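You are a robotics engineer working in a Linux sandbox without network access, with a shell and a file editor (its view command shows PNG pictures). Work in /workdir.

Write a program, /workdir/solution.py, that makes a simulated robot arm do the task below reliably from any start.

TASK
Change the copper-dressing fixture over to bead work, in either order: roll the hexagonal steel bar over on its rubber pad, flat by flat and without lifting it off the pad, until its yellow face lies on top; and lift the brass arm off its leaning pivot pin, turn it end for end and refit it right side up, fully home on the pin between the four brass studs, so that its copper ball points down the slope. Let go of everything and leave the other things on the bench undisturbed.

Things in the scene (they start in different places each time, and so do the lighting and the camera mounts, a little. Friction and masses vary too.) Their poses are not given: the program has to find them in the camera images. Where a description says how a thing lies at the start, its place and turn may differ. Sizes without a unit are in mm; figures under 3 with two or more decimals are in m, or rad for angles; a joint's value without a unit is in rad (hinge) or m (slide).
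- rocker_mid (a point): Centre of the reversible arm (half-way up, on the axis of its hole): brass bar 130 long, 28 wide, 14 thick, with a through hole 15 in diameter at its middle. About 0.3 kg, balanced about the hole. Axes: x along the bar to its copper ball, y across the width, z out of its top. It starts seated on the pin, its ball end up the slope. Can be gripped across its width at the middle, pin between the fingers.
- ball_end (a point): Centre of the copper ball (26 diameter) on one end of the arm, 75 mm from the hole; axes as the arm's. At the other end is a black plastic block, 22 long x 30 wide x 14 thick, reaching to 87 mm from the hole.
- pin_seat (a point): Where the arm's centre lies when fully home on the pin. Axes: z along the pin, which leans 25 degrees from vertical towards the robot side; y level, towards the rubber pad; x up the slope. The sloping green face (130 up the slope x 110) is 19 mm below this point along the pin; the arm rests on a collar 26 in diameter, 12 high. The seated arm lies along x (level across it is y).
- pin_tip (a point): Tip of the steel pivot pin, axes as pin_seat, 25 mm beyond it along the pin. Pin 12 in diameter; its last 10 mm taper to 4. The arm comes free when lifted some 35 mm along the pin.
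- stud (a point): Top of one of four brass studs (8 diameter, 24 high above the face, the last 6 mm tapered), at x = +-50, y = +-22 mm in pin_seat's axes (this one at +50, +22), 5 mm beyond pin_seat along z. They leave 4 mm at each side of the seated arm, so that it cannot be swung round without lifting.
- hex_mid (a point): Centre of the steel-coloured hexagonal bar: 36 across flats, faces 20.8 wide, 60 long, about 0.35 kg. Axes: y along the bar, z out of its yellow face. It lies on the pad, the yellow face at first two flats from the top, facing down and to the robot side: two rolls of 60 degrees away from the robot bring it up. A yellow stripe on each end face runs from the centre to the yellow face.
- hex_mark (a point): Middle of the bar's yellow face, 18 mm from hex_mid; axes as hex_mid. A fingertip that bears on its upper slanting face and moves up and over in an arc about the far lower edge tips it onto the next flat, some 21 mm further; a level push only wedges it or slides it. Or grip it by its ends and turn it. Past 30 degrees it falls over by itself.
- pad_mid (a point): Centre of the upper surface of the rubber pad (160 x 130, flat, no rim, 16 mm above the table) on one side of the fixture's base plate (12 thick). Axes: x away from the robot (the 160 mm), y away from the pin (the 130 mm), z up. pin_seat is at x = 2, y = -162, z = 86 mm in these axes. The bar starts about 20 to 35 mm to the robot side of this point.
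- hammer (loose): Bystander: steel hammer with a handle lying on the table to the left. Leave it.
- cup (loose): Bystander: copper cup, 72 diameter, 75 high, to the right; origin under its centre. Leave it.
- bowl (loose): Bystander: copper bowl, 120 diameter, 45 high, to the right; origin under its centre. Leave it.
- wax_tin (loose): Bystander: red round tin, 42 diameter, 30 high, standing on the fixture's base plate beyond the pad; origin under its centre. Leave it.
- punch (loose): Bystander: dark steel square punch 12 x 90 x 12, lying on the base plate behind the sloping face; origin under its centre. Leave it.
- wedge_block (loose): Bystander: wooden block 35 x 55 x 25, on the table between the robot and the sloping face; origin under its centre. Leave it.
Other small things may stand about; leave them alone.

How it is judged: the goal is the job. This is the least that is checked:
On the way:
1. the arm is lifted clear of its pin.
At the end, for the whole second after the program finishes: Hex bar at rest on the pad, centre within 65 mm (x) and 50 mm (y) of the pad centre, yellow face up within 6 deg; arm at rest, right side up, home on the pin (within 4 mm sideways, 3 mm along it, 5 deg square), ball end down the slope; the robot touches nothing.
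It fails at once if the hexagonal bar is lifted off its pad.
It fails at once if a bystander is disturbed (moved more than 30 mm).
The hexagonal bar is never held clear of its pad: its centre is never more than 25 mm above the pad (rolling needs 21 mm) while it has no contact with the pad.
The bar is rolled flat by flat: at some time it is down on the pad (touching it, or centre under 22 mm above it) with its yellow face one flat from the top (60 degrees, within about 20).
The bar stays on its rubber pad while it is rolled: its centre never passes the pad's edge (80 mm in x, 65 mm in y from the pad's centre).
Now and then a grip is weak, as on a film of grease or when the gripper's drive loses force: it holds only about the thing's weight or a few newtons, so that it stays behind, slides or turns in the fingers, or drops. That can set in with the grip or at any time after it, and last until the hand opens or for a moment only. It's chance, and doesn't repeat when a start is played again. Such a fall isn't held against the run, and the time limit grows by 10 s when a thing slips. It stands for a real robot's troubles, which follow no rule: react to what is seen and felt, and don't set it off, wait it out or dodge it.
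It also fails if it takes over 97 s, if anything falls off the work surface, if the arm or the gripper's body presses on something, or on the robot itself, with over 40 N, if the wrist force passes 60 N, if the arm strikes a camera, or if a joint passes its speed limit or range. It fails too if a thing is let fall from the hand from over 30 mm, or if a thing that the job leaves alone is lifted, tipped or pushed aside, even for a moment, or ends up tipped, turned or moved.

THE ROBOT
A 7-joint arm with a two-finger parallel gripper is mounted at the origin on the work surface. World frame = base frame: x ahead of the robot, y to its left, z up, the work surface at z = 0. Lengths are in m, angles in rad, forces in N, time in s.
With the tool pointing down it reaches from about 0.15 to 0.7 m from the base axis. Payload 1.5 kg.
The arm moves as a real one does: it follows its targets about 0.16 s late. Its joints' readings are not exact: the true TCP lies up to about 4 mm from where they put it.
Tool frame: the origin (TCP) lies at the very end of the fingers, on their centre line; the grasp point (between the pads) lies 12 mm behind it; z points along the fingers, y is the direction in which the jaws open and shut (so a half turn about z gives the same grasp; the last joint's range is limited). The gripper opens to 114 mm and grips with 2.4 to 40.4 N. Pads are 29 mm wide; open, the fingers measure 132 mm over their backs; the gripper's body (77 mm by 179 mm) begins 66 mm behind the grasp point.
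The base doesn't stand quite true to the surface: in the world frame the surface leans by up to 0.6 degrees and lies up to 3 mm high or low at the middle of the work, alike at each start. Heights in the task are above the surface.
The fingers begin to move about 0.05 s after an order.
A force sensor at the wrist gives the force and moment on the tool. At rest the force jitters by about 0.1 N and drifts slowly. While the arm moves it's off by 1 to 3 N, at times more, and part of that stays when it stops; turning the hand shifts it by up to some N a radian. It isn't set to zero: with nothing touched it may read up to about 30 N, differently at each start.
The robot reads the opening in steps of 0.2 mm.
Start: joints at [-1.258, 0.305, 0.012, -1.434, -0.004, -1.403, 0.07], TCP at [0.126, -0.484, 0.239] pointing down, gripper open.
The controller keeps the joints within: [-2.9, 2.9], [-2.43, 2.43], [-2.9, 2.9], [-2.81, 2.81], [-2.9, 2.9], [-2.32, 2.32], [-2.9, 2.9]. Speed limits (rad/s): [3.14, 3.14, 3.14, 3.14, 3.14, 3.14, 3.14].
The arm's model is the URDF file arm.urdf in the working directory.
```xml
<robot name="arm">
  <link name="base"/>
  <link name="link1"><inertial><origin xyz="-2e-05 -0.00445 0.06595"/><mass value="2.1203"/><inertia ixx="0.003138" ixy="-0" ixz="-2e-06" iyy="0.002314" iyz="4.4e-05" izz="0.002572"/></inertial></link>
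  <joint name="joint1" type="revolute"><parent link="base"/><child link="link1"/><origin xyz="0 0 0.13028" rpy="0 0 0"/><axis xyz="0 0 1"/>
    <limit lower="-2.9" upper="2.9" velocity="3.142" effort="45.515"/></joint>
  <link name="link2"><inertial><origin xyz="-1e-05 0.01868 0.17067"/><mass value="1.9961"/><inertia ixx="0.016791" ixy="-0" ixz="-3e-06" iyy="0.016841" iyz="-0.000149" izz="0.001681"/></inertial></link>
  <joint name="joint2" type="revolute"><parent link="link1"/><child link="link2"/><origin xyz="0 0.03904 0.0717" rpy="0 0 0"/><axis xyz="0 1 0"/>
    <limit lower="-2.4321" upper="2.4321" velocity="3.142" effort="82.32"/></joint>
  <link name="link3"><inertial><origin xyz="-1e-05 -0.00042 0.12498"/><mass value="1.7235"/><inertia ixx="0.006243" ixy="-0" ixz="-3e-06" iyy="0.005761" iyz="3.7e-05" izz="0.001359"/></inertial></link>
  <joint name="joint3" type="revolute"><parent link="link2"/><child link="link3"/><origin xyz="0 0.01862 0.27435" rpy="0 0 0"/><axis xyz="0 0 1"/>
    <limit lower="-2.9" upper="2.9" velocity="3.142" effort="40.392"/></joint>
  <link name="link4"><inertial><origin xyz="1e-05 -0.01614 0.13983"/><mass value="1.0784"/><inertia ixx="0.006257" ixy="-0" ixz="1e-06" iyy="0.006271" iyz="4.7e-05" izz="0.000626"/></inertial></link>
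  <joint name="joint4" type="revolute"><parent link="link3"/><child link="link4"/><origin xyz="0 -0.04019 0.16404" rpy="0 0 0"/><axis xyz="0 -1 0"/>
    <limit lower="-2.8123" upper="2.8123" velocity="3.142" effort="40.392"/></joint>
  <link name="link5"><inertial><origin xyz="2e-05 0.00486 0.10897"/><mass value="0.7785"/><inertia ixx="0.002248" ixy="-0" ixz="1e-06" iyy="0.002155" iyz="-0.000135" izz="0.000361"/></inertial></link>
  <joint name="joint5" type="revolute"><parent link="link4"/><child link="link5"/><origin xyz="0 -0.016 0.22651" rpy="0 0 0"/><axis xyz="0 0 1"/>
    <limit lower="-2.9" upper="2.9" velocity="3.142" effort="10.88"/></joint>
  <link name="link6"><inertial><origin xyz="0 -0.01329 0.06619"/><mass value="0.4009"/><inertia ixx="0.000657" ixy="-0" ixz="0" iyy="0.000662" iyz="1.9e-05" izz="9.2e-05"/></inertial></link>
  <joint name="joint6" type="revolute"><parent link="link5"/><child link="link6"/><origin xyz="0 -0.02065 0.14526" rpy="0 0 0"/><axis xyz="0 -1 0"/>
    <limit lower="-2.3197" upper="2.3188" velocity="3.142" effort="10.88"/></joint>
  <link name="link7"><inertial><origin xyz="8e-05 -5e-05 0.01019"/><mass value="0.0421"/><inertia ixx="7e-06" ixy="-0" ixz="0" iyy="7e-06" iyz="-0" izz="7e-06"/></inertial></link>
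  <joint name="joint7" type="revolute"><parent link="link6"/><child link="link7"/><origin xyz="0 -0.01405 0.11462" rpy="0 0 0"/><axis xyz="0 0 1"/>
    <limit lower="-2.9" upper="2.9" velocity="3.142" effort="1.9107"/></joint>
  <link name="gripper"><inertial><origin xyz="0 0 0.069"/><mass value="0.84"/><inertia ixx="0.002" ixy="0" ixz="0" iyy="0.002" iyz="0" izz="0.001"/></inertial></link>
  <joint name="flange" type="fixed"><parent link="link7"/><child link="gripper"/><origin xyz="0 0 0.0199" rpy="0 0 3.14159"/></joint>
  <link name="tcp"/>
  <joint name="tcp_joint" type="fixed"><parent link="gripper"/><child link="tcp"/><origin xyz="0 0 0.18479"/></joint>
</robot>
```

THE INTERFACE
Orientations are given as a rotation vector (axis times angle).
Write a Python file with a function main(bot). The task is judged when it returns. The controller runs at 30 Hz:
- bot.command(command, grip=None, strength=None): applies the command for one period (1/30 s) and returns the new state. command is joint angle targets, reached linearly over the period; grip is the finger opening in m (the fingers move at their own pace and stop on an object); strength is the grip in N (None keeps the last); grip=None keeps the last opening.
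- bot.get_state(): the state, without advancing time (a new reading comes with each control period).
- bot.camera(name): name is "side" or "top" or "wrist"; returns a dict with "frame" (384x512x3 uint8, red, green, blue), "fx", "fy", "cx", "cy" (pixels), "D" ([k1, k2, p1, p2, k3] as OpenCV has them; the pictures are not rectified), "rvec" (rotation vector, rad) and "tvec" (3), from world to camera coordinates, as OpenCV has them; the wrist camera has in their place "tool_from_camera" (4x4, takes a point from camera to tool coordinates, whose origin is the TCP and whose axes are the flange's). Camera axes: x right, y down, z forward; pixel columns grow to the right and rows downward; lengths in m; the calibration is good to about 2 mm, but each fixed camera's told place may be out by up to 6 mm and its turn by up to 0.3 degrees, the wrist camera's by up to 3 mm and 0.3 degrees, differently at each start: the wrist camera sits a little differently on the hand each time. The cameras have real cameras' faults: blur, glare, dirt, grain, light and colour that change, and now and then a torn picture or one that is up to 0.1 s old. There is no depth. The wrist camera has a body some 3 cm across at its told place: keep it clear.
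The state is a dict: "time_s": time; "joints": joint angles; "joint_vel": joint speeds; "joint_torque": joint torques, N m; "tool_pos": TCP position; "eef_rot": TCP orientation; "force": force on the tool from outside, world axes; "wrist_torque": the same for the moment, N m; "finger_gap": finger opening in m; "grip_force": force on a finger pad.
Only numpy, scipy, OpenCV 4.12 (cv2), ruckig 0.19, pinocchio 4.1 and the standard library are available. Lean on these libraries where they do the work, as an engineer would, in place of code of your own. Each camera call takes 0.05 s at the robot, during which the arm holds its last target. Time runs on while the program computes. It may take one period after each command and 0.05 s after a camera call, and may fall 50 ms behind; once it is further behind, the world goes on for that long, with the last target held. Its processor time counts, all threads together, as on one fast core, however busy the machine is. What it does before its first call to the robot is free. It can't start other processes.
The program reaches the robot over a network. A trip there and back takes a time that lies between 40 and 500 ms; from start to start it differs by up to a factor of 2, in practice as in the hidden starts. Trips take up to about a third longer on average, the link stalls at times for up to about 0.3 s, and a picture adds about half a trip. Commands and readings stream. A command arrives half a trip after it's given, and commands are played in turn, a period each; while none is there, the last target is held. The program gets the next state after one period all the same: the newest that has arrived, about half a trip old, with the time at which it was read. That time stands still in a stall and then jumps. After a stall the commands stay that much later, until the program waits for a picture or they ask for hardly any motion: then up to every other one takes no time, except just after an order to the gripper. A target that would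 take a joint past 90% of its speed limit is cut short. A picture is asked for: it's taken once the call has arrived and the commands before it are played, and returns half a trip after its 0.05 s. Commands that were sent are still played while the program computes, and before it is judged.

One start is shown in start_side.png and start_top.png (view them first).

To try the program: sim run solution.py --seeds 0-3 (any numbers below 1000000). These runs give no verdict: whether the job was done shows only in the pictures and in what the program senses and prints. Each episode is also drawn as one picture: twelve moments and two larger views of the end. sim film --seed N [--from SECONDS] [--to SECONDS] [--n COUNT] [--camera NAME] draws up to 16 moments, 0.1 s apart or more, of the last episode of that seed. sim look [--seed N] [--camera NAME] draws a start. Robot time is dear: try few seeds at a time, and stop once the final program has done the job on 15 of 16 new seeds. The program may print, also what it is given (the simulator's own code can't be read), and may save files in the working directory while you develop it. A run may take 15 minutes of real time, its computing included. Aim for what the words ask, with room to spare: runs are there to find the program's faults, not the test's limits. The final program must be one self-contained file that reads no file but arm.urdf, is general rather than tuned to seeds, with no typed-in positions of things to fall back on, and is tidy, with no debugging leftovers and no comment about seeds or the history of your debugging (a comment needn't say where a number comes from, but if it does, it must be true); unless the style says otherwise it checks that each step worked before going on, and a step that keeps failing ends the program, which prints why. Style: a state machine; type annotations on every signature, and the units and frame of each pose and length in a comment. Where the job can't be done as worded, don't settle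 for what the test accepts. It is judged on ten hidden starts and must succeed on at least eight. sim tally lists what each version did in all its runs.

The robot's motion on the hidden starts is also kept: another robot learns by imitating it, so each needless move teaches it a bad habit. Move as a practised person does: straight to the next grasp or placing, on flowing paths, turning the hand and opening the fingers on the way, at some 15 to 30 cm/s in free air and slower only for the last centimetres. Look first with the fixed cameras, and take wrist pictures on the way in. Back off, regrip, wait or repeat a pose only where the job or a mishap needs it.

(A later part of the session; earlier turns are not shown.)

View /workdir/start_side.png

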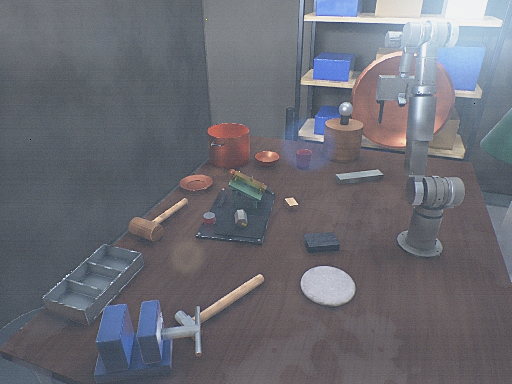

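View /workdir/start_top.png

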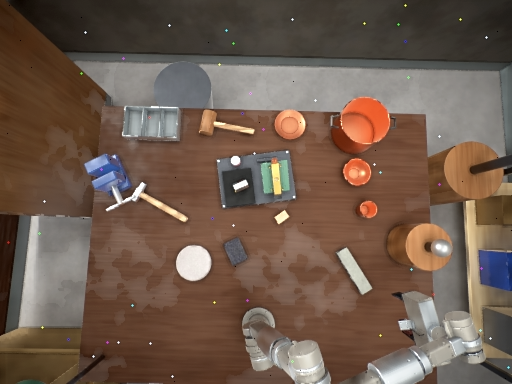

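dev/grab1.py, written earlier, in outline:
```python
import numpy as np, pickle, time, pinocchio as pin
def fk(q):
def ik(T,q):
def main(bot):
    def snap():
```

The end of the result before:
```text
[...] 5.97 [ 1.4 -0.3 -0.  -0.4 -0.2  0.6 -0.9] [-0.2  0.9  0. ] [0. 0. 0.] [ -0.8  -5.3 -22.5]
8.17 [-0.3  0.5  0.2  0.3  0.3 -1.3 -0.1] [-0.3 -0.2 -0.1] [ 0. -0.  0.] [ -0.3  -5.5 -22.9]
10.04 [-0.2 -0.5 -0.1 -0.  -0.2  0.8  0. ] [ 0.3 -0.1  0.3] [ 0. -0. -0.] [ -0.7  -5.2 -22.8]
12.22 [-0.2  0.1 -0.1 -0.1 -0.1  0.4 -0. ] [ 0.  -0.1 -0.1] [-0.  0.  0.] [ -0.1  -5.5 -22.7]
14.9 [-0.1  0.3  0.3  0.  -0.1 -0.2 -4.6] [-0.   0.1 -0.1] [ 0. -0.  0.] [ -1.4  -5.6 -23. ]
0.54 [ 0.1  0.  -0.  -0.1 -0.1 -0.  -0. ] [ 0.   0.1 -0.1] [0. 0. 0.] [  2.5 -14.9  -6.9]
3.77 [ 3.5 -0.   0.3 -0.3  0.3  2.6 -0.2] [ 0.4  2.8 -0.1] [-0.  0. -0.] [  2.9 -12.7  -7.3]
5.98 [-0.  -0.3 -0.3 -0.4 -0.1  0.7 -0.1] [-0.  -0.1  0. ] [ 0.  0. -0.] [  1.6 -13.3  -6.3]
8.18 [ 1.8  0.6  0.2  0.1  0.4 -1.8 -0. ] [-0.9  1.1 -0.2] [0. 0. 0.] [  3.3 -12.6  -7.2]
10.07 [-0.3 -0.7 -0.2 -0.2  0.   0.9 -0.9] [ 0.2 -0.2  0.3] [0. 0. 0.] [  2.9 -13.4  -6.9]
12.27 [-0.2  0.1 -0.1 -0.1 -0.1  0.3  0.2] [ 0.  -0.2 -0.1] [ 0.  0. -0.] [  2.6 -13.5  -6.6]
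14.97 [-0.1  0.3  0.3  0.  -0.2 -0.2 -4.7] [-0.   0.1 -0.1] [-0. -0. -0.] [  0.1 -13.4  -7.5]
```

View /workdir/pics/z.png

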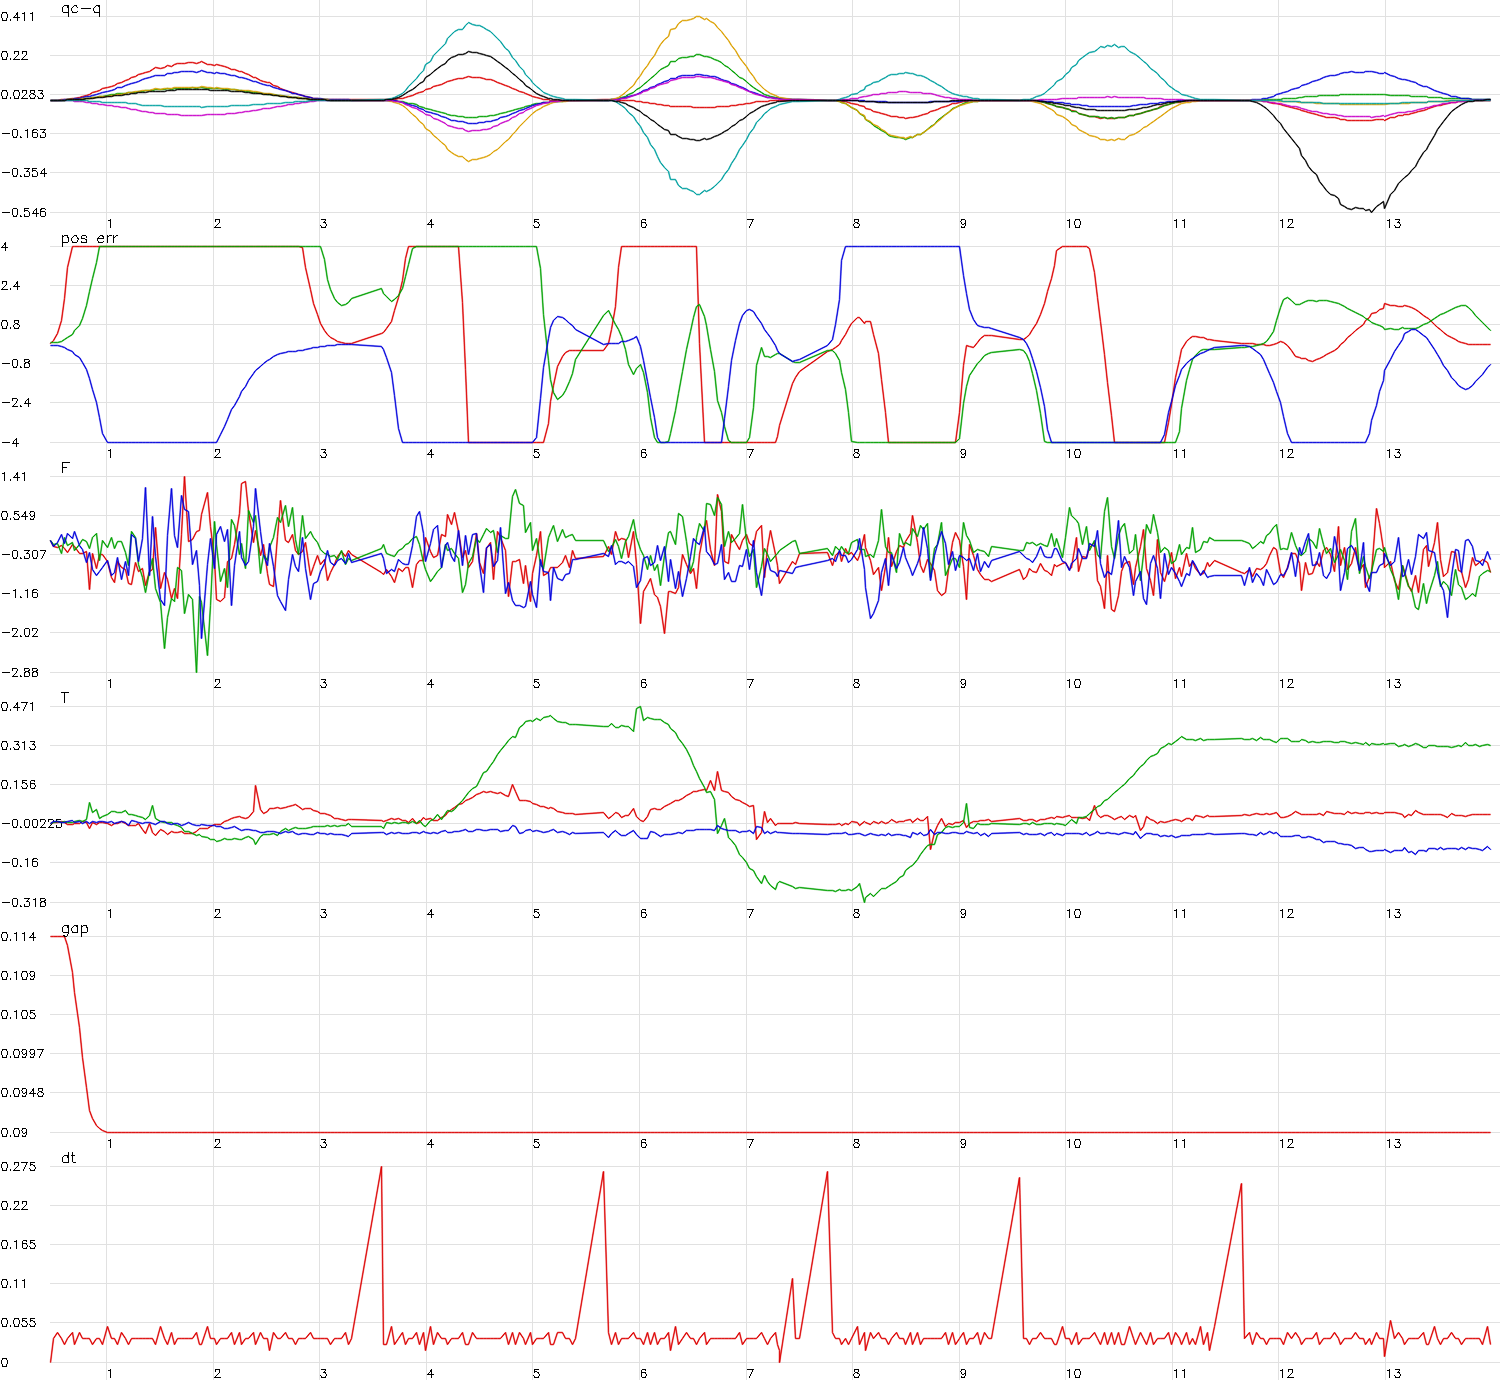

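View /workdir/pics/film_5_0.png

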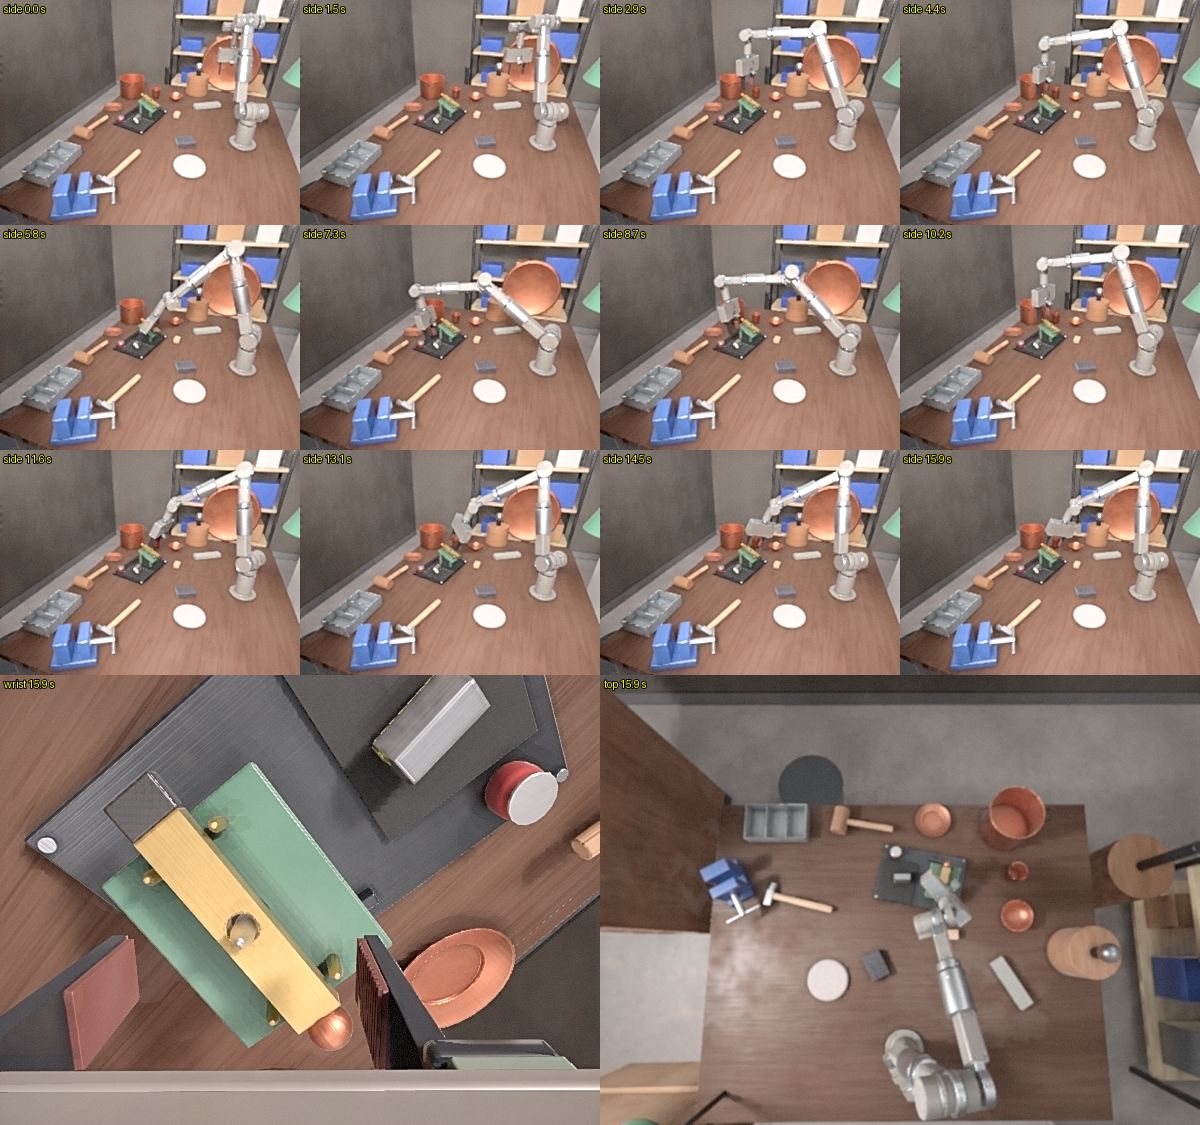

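```bash
cd /workdir; python - <<'E'
import sys; sys.path.insert(0,'dev')
from grab1 import *
import glob
fs=sorted(glob.glob('data/g1*')); rows=[]
def proj(c,P):
    T=np.linalg.inv(c['tool_from_camera']); K=np.array([[c['fx'],0,c['cx']],[0,c['fy'],c['cy']],[0,0,1]])
    return cv2.projectPoints(np.array(P,float)@T[:3,:3].T+T[:3,3],np.zeros(3),np.zeros(3),K,c['D'])[0][:,0]
for f,i in ((fs[0],0),(fs[1],6),(fs[3],0)):
    c=pickle.load(open(f,'rb'))['pics'][i]; g=c['state']['finger_gap']/2
    im=cv2.resize((255*(c['frame'][200:360,:,::-1]/255)**.6).astype(np.uint8),None,fx=3.6,fy=3.6,interpolation=cv2.INTER_CUBIC)
    for u,v in proj(c,[(x,s*(g+t),z) for x in(-.0145,.0145) for s in(-1,1) for t in (0,.009) for z in (0,-.04)]+[(.0385,y,-.078) for y in (0,.03)]):
        cv2.circle(im,(int((u+.5)*3.6),int((v-200+.5)*3.6)),2,(0,255,0),-1)
    rows.append(im)
cv2.imwrite('pics/z.png',np.vstack(rows))
E
```

View /workdir/pics/z.png

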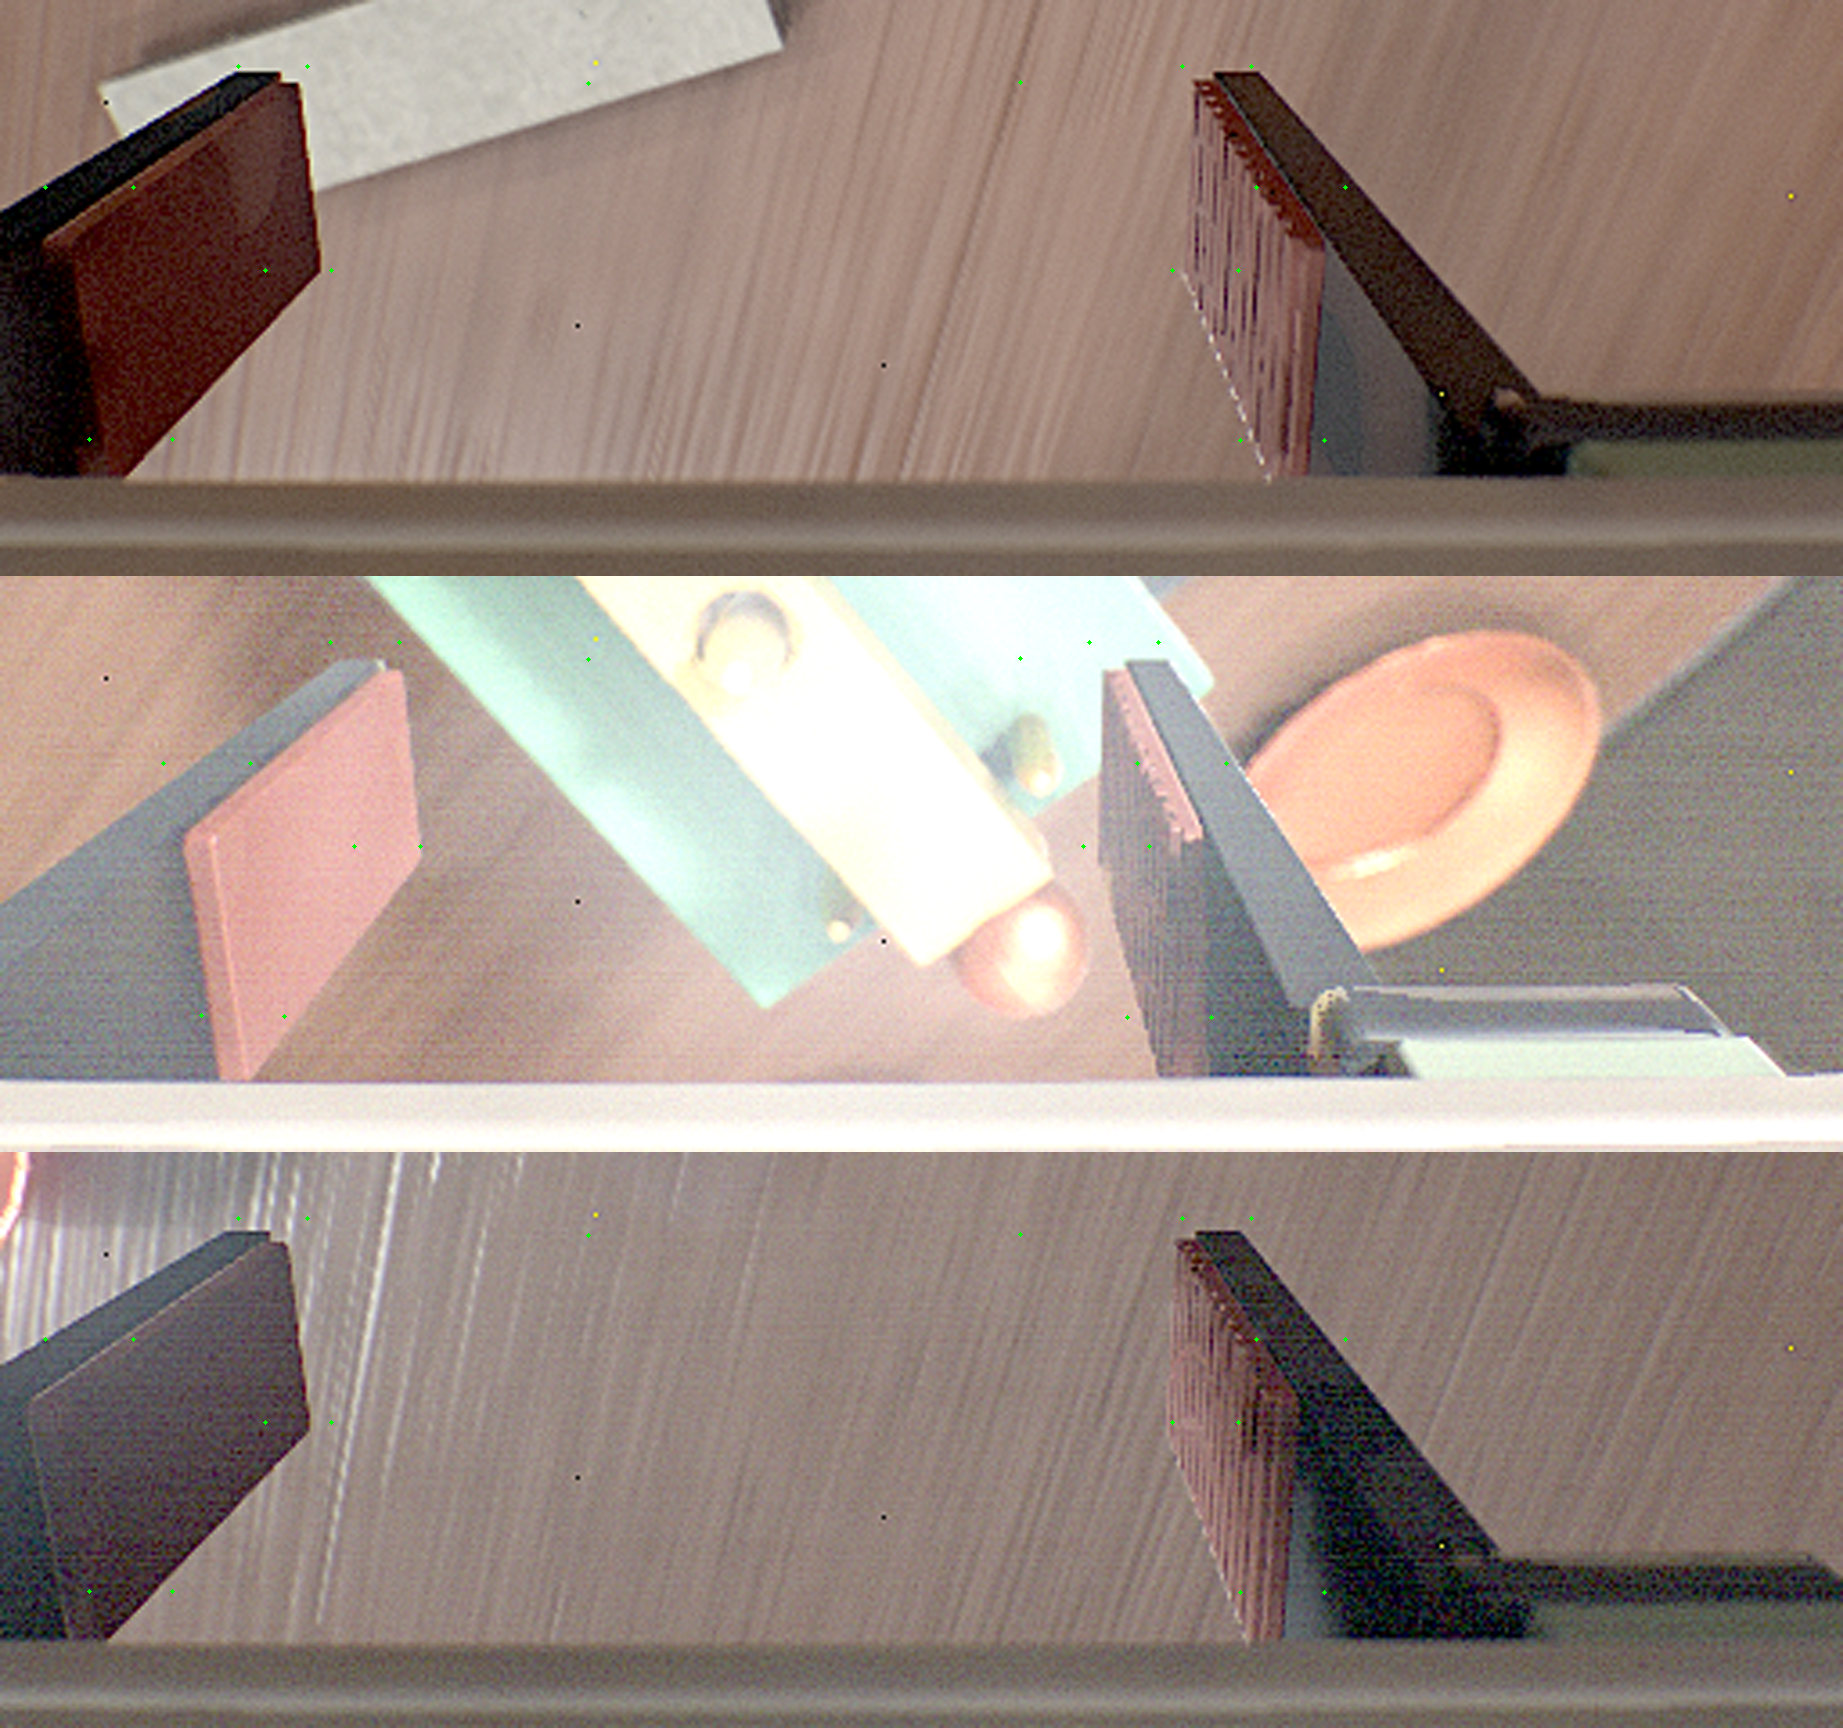

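```bash
cd /workdir; for s in $(seq 0 31); do p=$(sim look --seed $s --camera wrist | awk '{print $2}'); mv $p data/look_wrist_$s.png; done
cat > dev/vis.py <<'E'
from __future__ import annotations
import cv2, numpy as np
from dataclasses import dataclass
from typing import Callable, Sequence
from scipy.spatial.transform import Rotation
Array = np.ndarray

def pose(xyz=(0,0,0), rotvec=(0,0,0)):
    T=np.eye(4); T[:3,:3]=cv2.Rodrigues(np.array(rotvec,float))[0]; T[:3,3]=xyz; return T
def apply(T,P): return P@T[:3,:3].T+T[:3,3]
inv=np.linalg.inv

def line(a,b,n1=(0,0,0),n2=(0,0,0),piece=0.010):
    a,b=np.array(a,float),np.array(b,float); n=max(1,round(np.linalg.norm(b-a)/piece))
    k=np.linspace(a,b,n+1)
    return np.stack([k[:-1],k[1:],np.tile(n1,(n,1)),np.tile(n2,(n,1))],1)

def prism(outline,z0,z1,piece=0.010,bottom=True):
    o=np.array(outline,float); side=np.roll(o,-1,0)-o
    nr=np.c_[side[:,1],-side[:,0],np.zeros(len(o))]; nr/=np.linalg.norm(nr,axis=1,keepdims=True); E=[]
    for i,(a,b) in enumerate(zip(o,np.roll(o,-1,0))):
        E.append(line((*a,z1),(*b,z1),nr[i],(0,0,1),piece))
        if bottom:
            E.append(line((*a,z0),(*b,z0),nr[i],(0,0,-1),piece))
            if z1-z0>piece: E.append(line((*a,z0),(*a,z1),nr[i],nr[i-1],piece))
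    return np.concatenate(E)
def rect(x0,x1,y0,y1): return [(x0,y0),(x1,y0),(x1,y1),(x0,y1)]
def moved(T,E):
    out=E@T[:3,:3].T; out[:,:2]+=T[:3,3]; return out

@dataclass
class Box:
    frame: Array
    lo: Sequence[float]
    hi: Sequence[float]
    def hides(self, eye, P):
        T=inv(self.frame); e=apply(T,eye); d=apply(T,P)-e; d[np.abs(d)<1e-9]=1e-9
        t0,t1=(np.array(self.lo)-e)/d,(np.array(self.hi)-e)/d
        near,far=np.minimum(t0,t1).max(1),np.maximum(t0,t1).min(1)
        return (near<far)&(near<0.99)&(far>0)

class View:
    def __init__(self, shot, world_from_camera):
        self.image=cv2.GaussianBlur(cv2.medianBlur(shot['frame'],3).astype(np.float32),(0,0),0.7)
        self.K=np.array([[shot['fx'],0,shot['cx']],[0,shot['fy'],shot['cy']],[0,0,1]]); self.D=np.array(shot['D'],float)
        self.T=world_from_camera; self.blockers=[]
    def project(self,P):
        C=apply(inv(self.T),P.reshape(-1,3)); x=C[:,:2]/np.maximum(C[:,2:],1e-3)
        r2=np.minimum((x*x).sum(1,keepdims=True),1.0); k1,k2,_,_,k3=self.D
        return (x*(1+r2*(k1+r2*(k2+r2*k3)))*[self.K[0,0],self.K[1,1]]+self.K[:2,2]).reshape(*P.shape[:-1],2)
    def sample(self,uv):
        uv=uv.astype(np.float32).reshape(len(uv),-1,2)
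        return cv2.remap(self.image,uv[...,0],uv[...,1],cv2.INTER_LINEAR,borderMode=cv2.BORDER_REPLICATE)
    def sees(self,P,blockers=()):
        uv=self.project(P); h,w=self.image.shape[:2]
        ok=(uv>4).all(1)&(uv<[w-5,h-5]).all(1)
        for b in [*self.blockers,*blockers]: ok&=~b.hides(self.T[:3,3],P)
        return ok
    def visible(self,E,blockers=()):
        ray=self.T[:3,3]-E[:,0]; ray/=np.linalg.norm(ray,axis=1,keepdims=True)
        facing=np.einsum('nkj,nj->nk',E[:,2:],ray).max(1)
        ok=(facing>0.05)|~E[:,2:].any((1,2))
        uv=self.project(E[:,:2])
        return ok&self.sees(E[:,0],blockers)&self.sees(E[:,1],blockers)&(np.linalg.norm(uv[:,1]-uv[:,0],axis=1)>3)

def edge_profiles(view,uv,reach):
    along=uv[:,1]-uv[:,0]; normal=along[:,::-1]*[1,-1]/np.linalg.norm(along,axis=1,keepdims=True)
    off=np.arange(-reach-1,reach+2); t=np.linspace(.08,.92,7)
    grid=uv[:,0,None,None]+t[:,None]*along[:,None,None]+off[:,None,None]*normal[:,None,None]
    strip=view.sample(grid).reshape(len(uv),len(off),len(t),3).mean(2)
    g=np.linalg.norm(strip[:,2:]-strip[:,:-2],axis=2)
    return g,normal

def fit_edges(view,model,sigma,blockers=lambda p:(),start=None,tries=3000):
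    sigma=np.array(sigma,float); n=len(sigma); z=np.zeros(n) if start is None else start/sigma
    rng=np.random.default_rng(0)
    for wide in (True,False,False):
        if wide and not tries: continue
        p=z*sigma; E=model(p); keep=view.visible(E,blockers(p))
        if keep.sum()<6: return p,0.0
        uv=view.project(E[keep,:2]); mid=uv.mean(1)
        J2=np.stack([(view.project(model(p+0.1*s)[keep,:2]).mean(1)-mid)*10 for s in np.diag(sigma)],2)
        reach=int(np.clip(3*np.linalg.norm(J2,axis=2).max(),10,60)) if wide else 10
        g,normal=edge_profiles(view,uv,reach); J=np.einsum('nj,njk->nk',normal,J2)
        floor=np.percentile(g,30)*2.5+2
        rows=np.arange(len(g)); off=np.arange(-reach,reach+1)
        peak=np.zeros_like(g,bool); peak[:,1:-1]=(g[:,1:-1]>=g[:,:-2])&(g[:,1:-1]>g[:,2:])
        curv=np.roll(g,1,1)-2*g+np.roll(g,-1,1)
        where=off+np.where(peak,0.5*(np.roll(g,1,1)-np.roll(g,-1,1))/np.minimum(curv,-1e-6),0)
        rel=np.sqrt(g/(g.max(1,keepdims=True)+1e-6))
        worth=peak*g**2/(g**2+floor**2)*(0.5+0.5*rel)
        def match(d,w):
            s=worth*np.exp(-0.5*((where-(J@d)[:,None])/w)**2); k=s.argmax(1)
            return s[rows,k],where[rows,k]
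        starts=[np.zeros(n)]
        if wide:
            table=np.max([np.roll(worth,k,1)*np.exp(-0.5*(k/2.5)**2) for k in range(-5,6)],0)
            cand=rng.normal(size=(tries,n))-z
            for shrink in (0.3,None):
                score=table[rows,np.clip(np.rint(cand@J.T).astype(int)+reach,0,2*reach)].sum(1)-0.5*((cand+z)**2).sum(1)
                cand=cand[np.argsort(-score)]
                if shrink: cand=np.repeat(cand[:40],40,0)+shrink*rng.normal(size=(1600,n))*rng.random((1600,1))
            for c in cand[:400]:
                if len(starts)<7 and min(np.abs(J@(c-s)).max() for s in starts)>4: starts.append(c)
        found=[]
        for d in starts:
            for w in ((3,3,2,2,1.5,1.2) if wide else (2,1.5,1.2,1,1)):
                s,t=match(d,w); W=J.T*s/w**2
                d=np.linalg.solve(W@J+np.eye(n),W@t-z)
            s=match(d,1.2)[0]
            found.append((s.sum()-0.5*((z+d)**2).sum(),s.mean(),d))
        _,quality,d=max(found,key=lambda f:f[0]); z=z+d
    return z*sigma,float(quality)

def draw(view,frame,E,blockers=(),k=2,col=(0,0,255),im=None):
    if im is None: im=cv2.resize(np.ascontiguousarray(frame[...,::-1]),None,fx=k,fy=k,interpolation=cv2.INTER_CUBIC)
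    for a,b in view.project(E[view.visible(E,blockers),:2]):
        a,b=a+.3*(b-a),a+.7*(b-a)
        cv2.line(im,tuple((((a+.5)*k-.5)*16).astype(int).tolist()),tuple((((b+.5)*k-.5)*16).astype(int).tolist()),col,1,cv2.LINE_AA,4)
    return im
E
cat > dev/handcal.py <<'E'
import sys; sys.path.insert(0,'dev')
from vis import *
import pickle,glob,time
c=pickle.load(open(glob.glob('data/g0*')[0],'rb'))['wrist']; TC=c['tool_from_camera']
def hand(gap,k):
    xf,to,dto,xb,ti,zp,xbody,ti2=k; E=[]
    for s in(-1,1):
        g=gap/2
        E+=[line((xf,s*(g+to),-.002),(xf,s*(g+to+dto),-.042),piece=.007),line((xf,s*(g+.0045),0),(xf,s*(g+.009),0)),
            line((-.011,s*(g+ti),zp),(.011,s*(g+ti),zp),piece=.006),line((xb,s*(g+ti2),-.004),(xb,s*(g+ti2),-.028),piece=.006)]
    E.append(line((xbody,-.01,-.078),(xbody,.03,-.078),piece=.007))
    return np.concatenate(E)
k=np.array([.0138,.0095,.0,-.0135,.0012,-.0005,.0345,.0012])
frames=[cv2.imread(f'data/look_wrist_{s}.png')[...,::-1].copy() for s in range(32)]
sg=[.0017]*3+[.003]*3
for it in range(4):
    P=[];Q=[];K=[]
    for f in frames:
        v=View({**c,'frame':f},TC)
        m=lambda p:moved(TC@inv(pose(p[:3],p[3:6]))@inv(TC),hand(.1142,k))
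        t=time.time(); p,q=fit_edges(v,m,sg); t=time.time()-t; P.append(p); Q.append(q)
        m2=lambda r:moved(TC@inv(pose(p[:3],p[3:6]))@inv(TC),hand(.1142,k+r))
        r,_=fit_edges(v,m2,[.001]*8,tries=0); K.append(r)
    P=np.array(P); print(t,'mean',(P.mean(0)*1e3).round(2),'sd',(P.std(0)*1e3).round(2),np.round(np.sort(Q),2)[[0,1,2,16]]); k=k+np.median(K,0); print((k*1e3).round(2),(np.std(K,0)*1e3).round(2))
print(np.c_[P[:,:3]@TC[:3,:3].T*1e3,P[:,3:]*1e3,Q].round(2))
ims=[]
for i in list(np.argsort(Q)[[0,1,2,20,30]]):
    v=View({**c,'frame':frames[i]},TC); p=P[i]
    ims.append(draw(v,frames[i],moved(TC@inv(pose(p[:3],p[3:6]))@inv(TC),hand(.1142,k)),k=3,col=(0,255,0))[630:1050])
cv2.imwrite('pics/z.png',np.vstack(ims))
E
python dev/handcal.py
```

View /workdir/pics/z.png

```text
0.01795339584350586 mean [-0.39  0.26 -0.33  1.03 -0.03 -0.18] sd [1.06 1.23 1.22 1.11 0.74 0.94] [0.58 0.59 0.59 0.66]
[ 13.76   9.41   0.63 -13.85   1.15  -0.53  34.56   0.73] [0.15 0.17 0.07 0.27 0.12 0.17 0.34 0.3 ]
0.018769264221191406 mean [-0.29  0.2  -0.36  0.64 -0.21 -0.41] sd [1.08 1.24 1.19 1.05 0.84 1.16] [0.66 0.7  0.7  0.79]
[ 13.7    9.43   0.87 -13.92   1.1   -0.52  34.64   0.68] [0.07 0.11 0.06 0.21 0.11 0.15 0.42 0.27]
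0.01775383949279785 mean [-0.24  0.15 -0.33  0.42 -0.32 -0.53] sd [1.1  1.25 1.17 0.96 0.81 1.13] [0.67 0.69 0.71 0.8 ]
[ 13.68   9.43   0.97 -13.98   1.1   -0.45  34.72   0.71] [0.06 0.11 0.06 0.16 0.1  0.14 0.45 0.23]
0.016904354095458984 mean [-0.22  0.11 -0.31  0.28 -0.36 -0.56] sd [1.1  1.24 1.17 1.01 0.81 1.15] [0.66 0.69 0.71 0.8 ]
[ 13.67   9.44   1.01 -14.03   1.12  -0.37  34.78   0.75] [0.06 0.1  0.07 0.19 0.1  0.13 0.47 0.27]
[[ 1.16 -1.24  0.72  0.72 -0.56  0.97  0.75]
 [ 0.88  1.48 -0.17  0.52  0.58 -0.57  0.75]
 [ 1.7  -0.79 -0.97  0.35 -1.62 -2.53  0.78]
 [-0.61 -0.47  0.67  0.61  0.02  0.28  0.82]
 [-0.81 -0.39 -2.65 -0.9  -0.34  1.21  0.81]
 [-2.62 -0.8  -2.35  0.41 -0.96 -1.1   0.82]
 [-0.29 -1.17  1.17  0.86 -0.16  0.83  0.85]
 [-0.05  0.28  0.01 -0.39  0.34  0.5   0.78]
 [ 0.07  0.56 -0.49  1.45 -0.24 -1.97  0.83]
 [-0.47 -1.34 -0.44  0.62 -0.93 -0.03  0.8 ]
 [ 0.93  1.41 -2.26  2.26  0.66  0.87  0.8 ]
 [ 2.   -1.2  -1.43  0.07 -1.92 -1.86  0.79]
 [-1.04 -0.05  1.26 -1.25  0.14 -0.76  0.79]
 [-0.41 -1.75  0.41  0.58 -1.43 -1.09  0.83]
 [ 0.8  -0.95 -0.2   0.59 -0.51  0.1   0.8 ]
 [-0.71  2.15  1.08  0.49  1.49 -0.55  0.72]
 [ 1.04  0.18  0.21  1.41  0.1  -0.19  0.71]
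 [-2.04  0.13  0.91 -0.51 -0.17 -2.12  0.83]
 [ 1.19 -0.77  1.15  0.67 -0.68 -1.29  0.71]
 [ 0.11  1.07 -0.5   0.81 -0.44 -3.31  0.76]
 [-0.47 -0.55  0.73  0.63 -0.39 -0.59  0.82]
 [-0.96 -0.6   0.57 -1.78 -1.04 -1.96  0.8 ]
 [ 0.81 -0.67 -1.81 -0.51 -0.54  0.83  0.84]
 [-0.   -0.61  1.26  2.65 -0.78 -1.46  0.83]
 [-2.24  1.76 -1.18 -2.28  0.92 -0.14  0.77]
 [ 0.95  1.51 -0.66  0.36  1.1   0.87  0.77]
 [ 1.68  0.3   0.02  1.18 -0.19 -1.32  0.81]
 [-0.45 -1.96 -1.92 -0.49 -1.53 -0.07  0.87]
 [-1.78  0.89 -2.12 -0.4   0.17 -0.5   0.81]
 [ 1.33 -0.74  1.05  0.55 -0.39  0.61  0.66]
 [ 1.07 -0.37 -1.64  0.49 -0.48  0.39  0.73]
 [-1.85 -2.26 -0.77 -0.67 -1.83 -1.92  0.69]]
```

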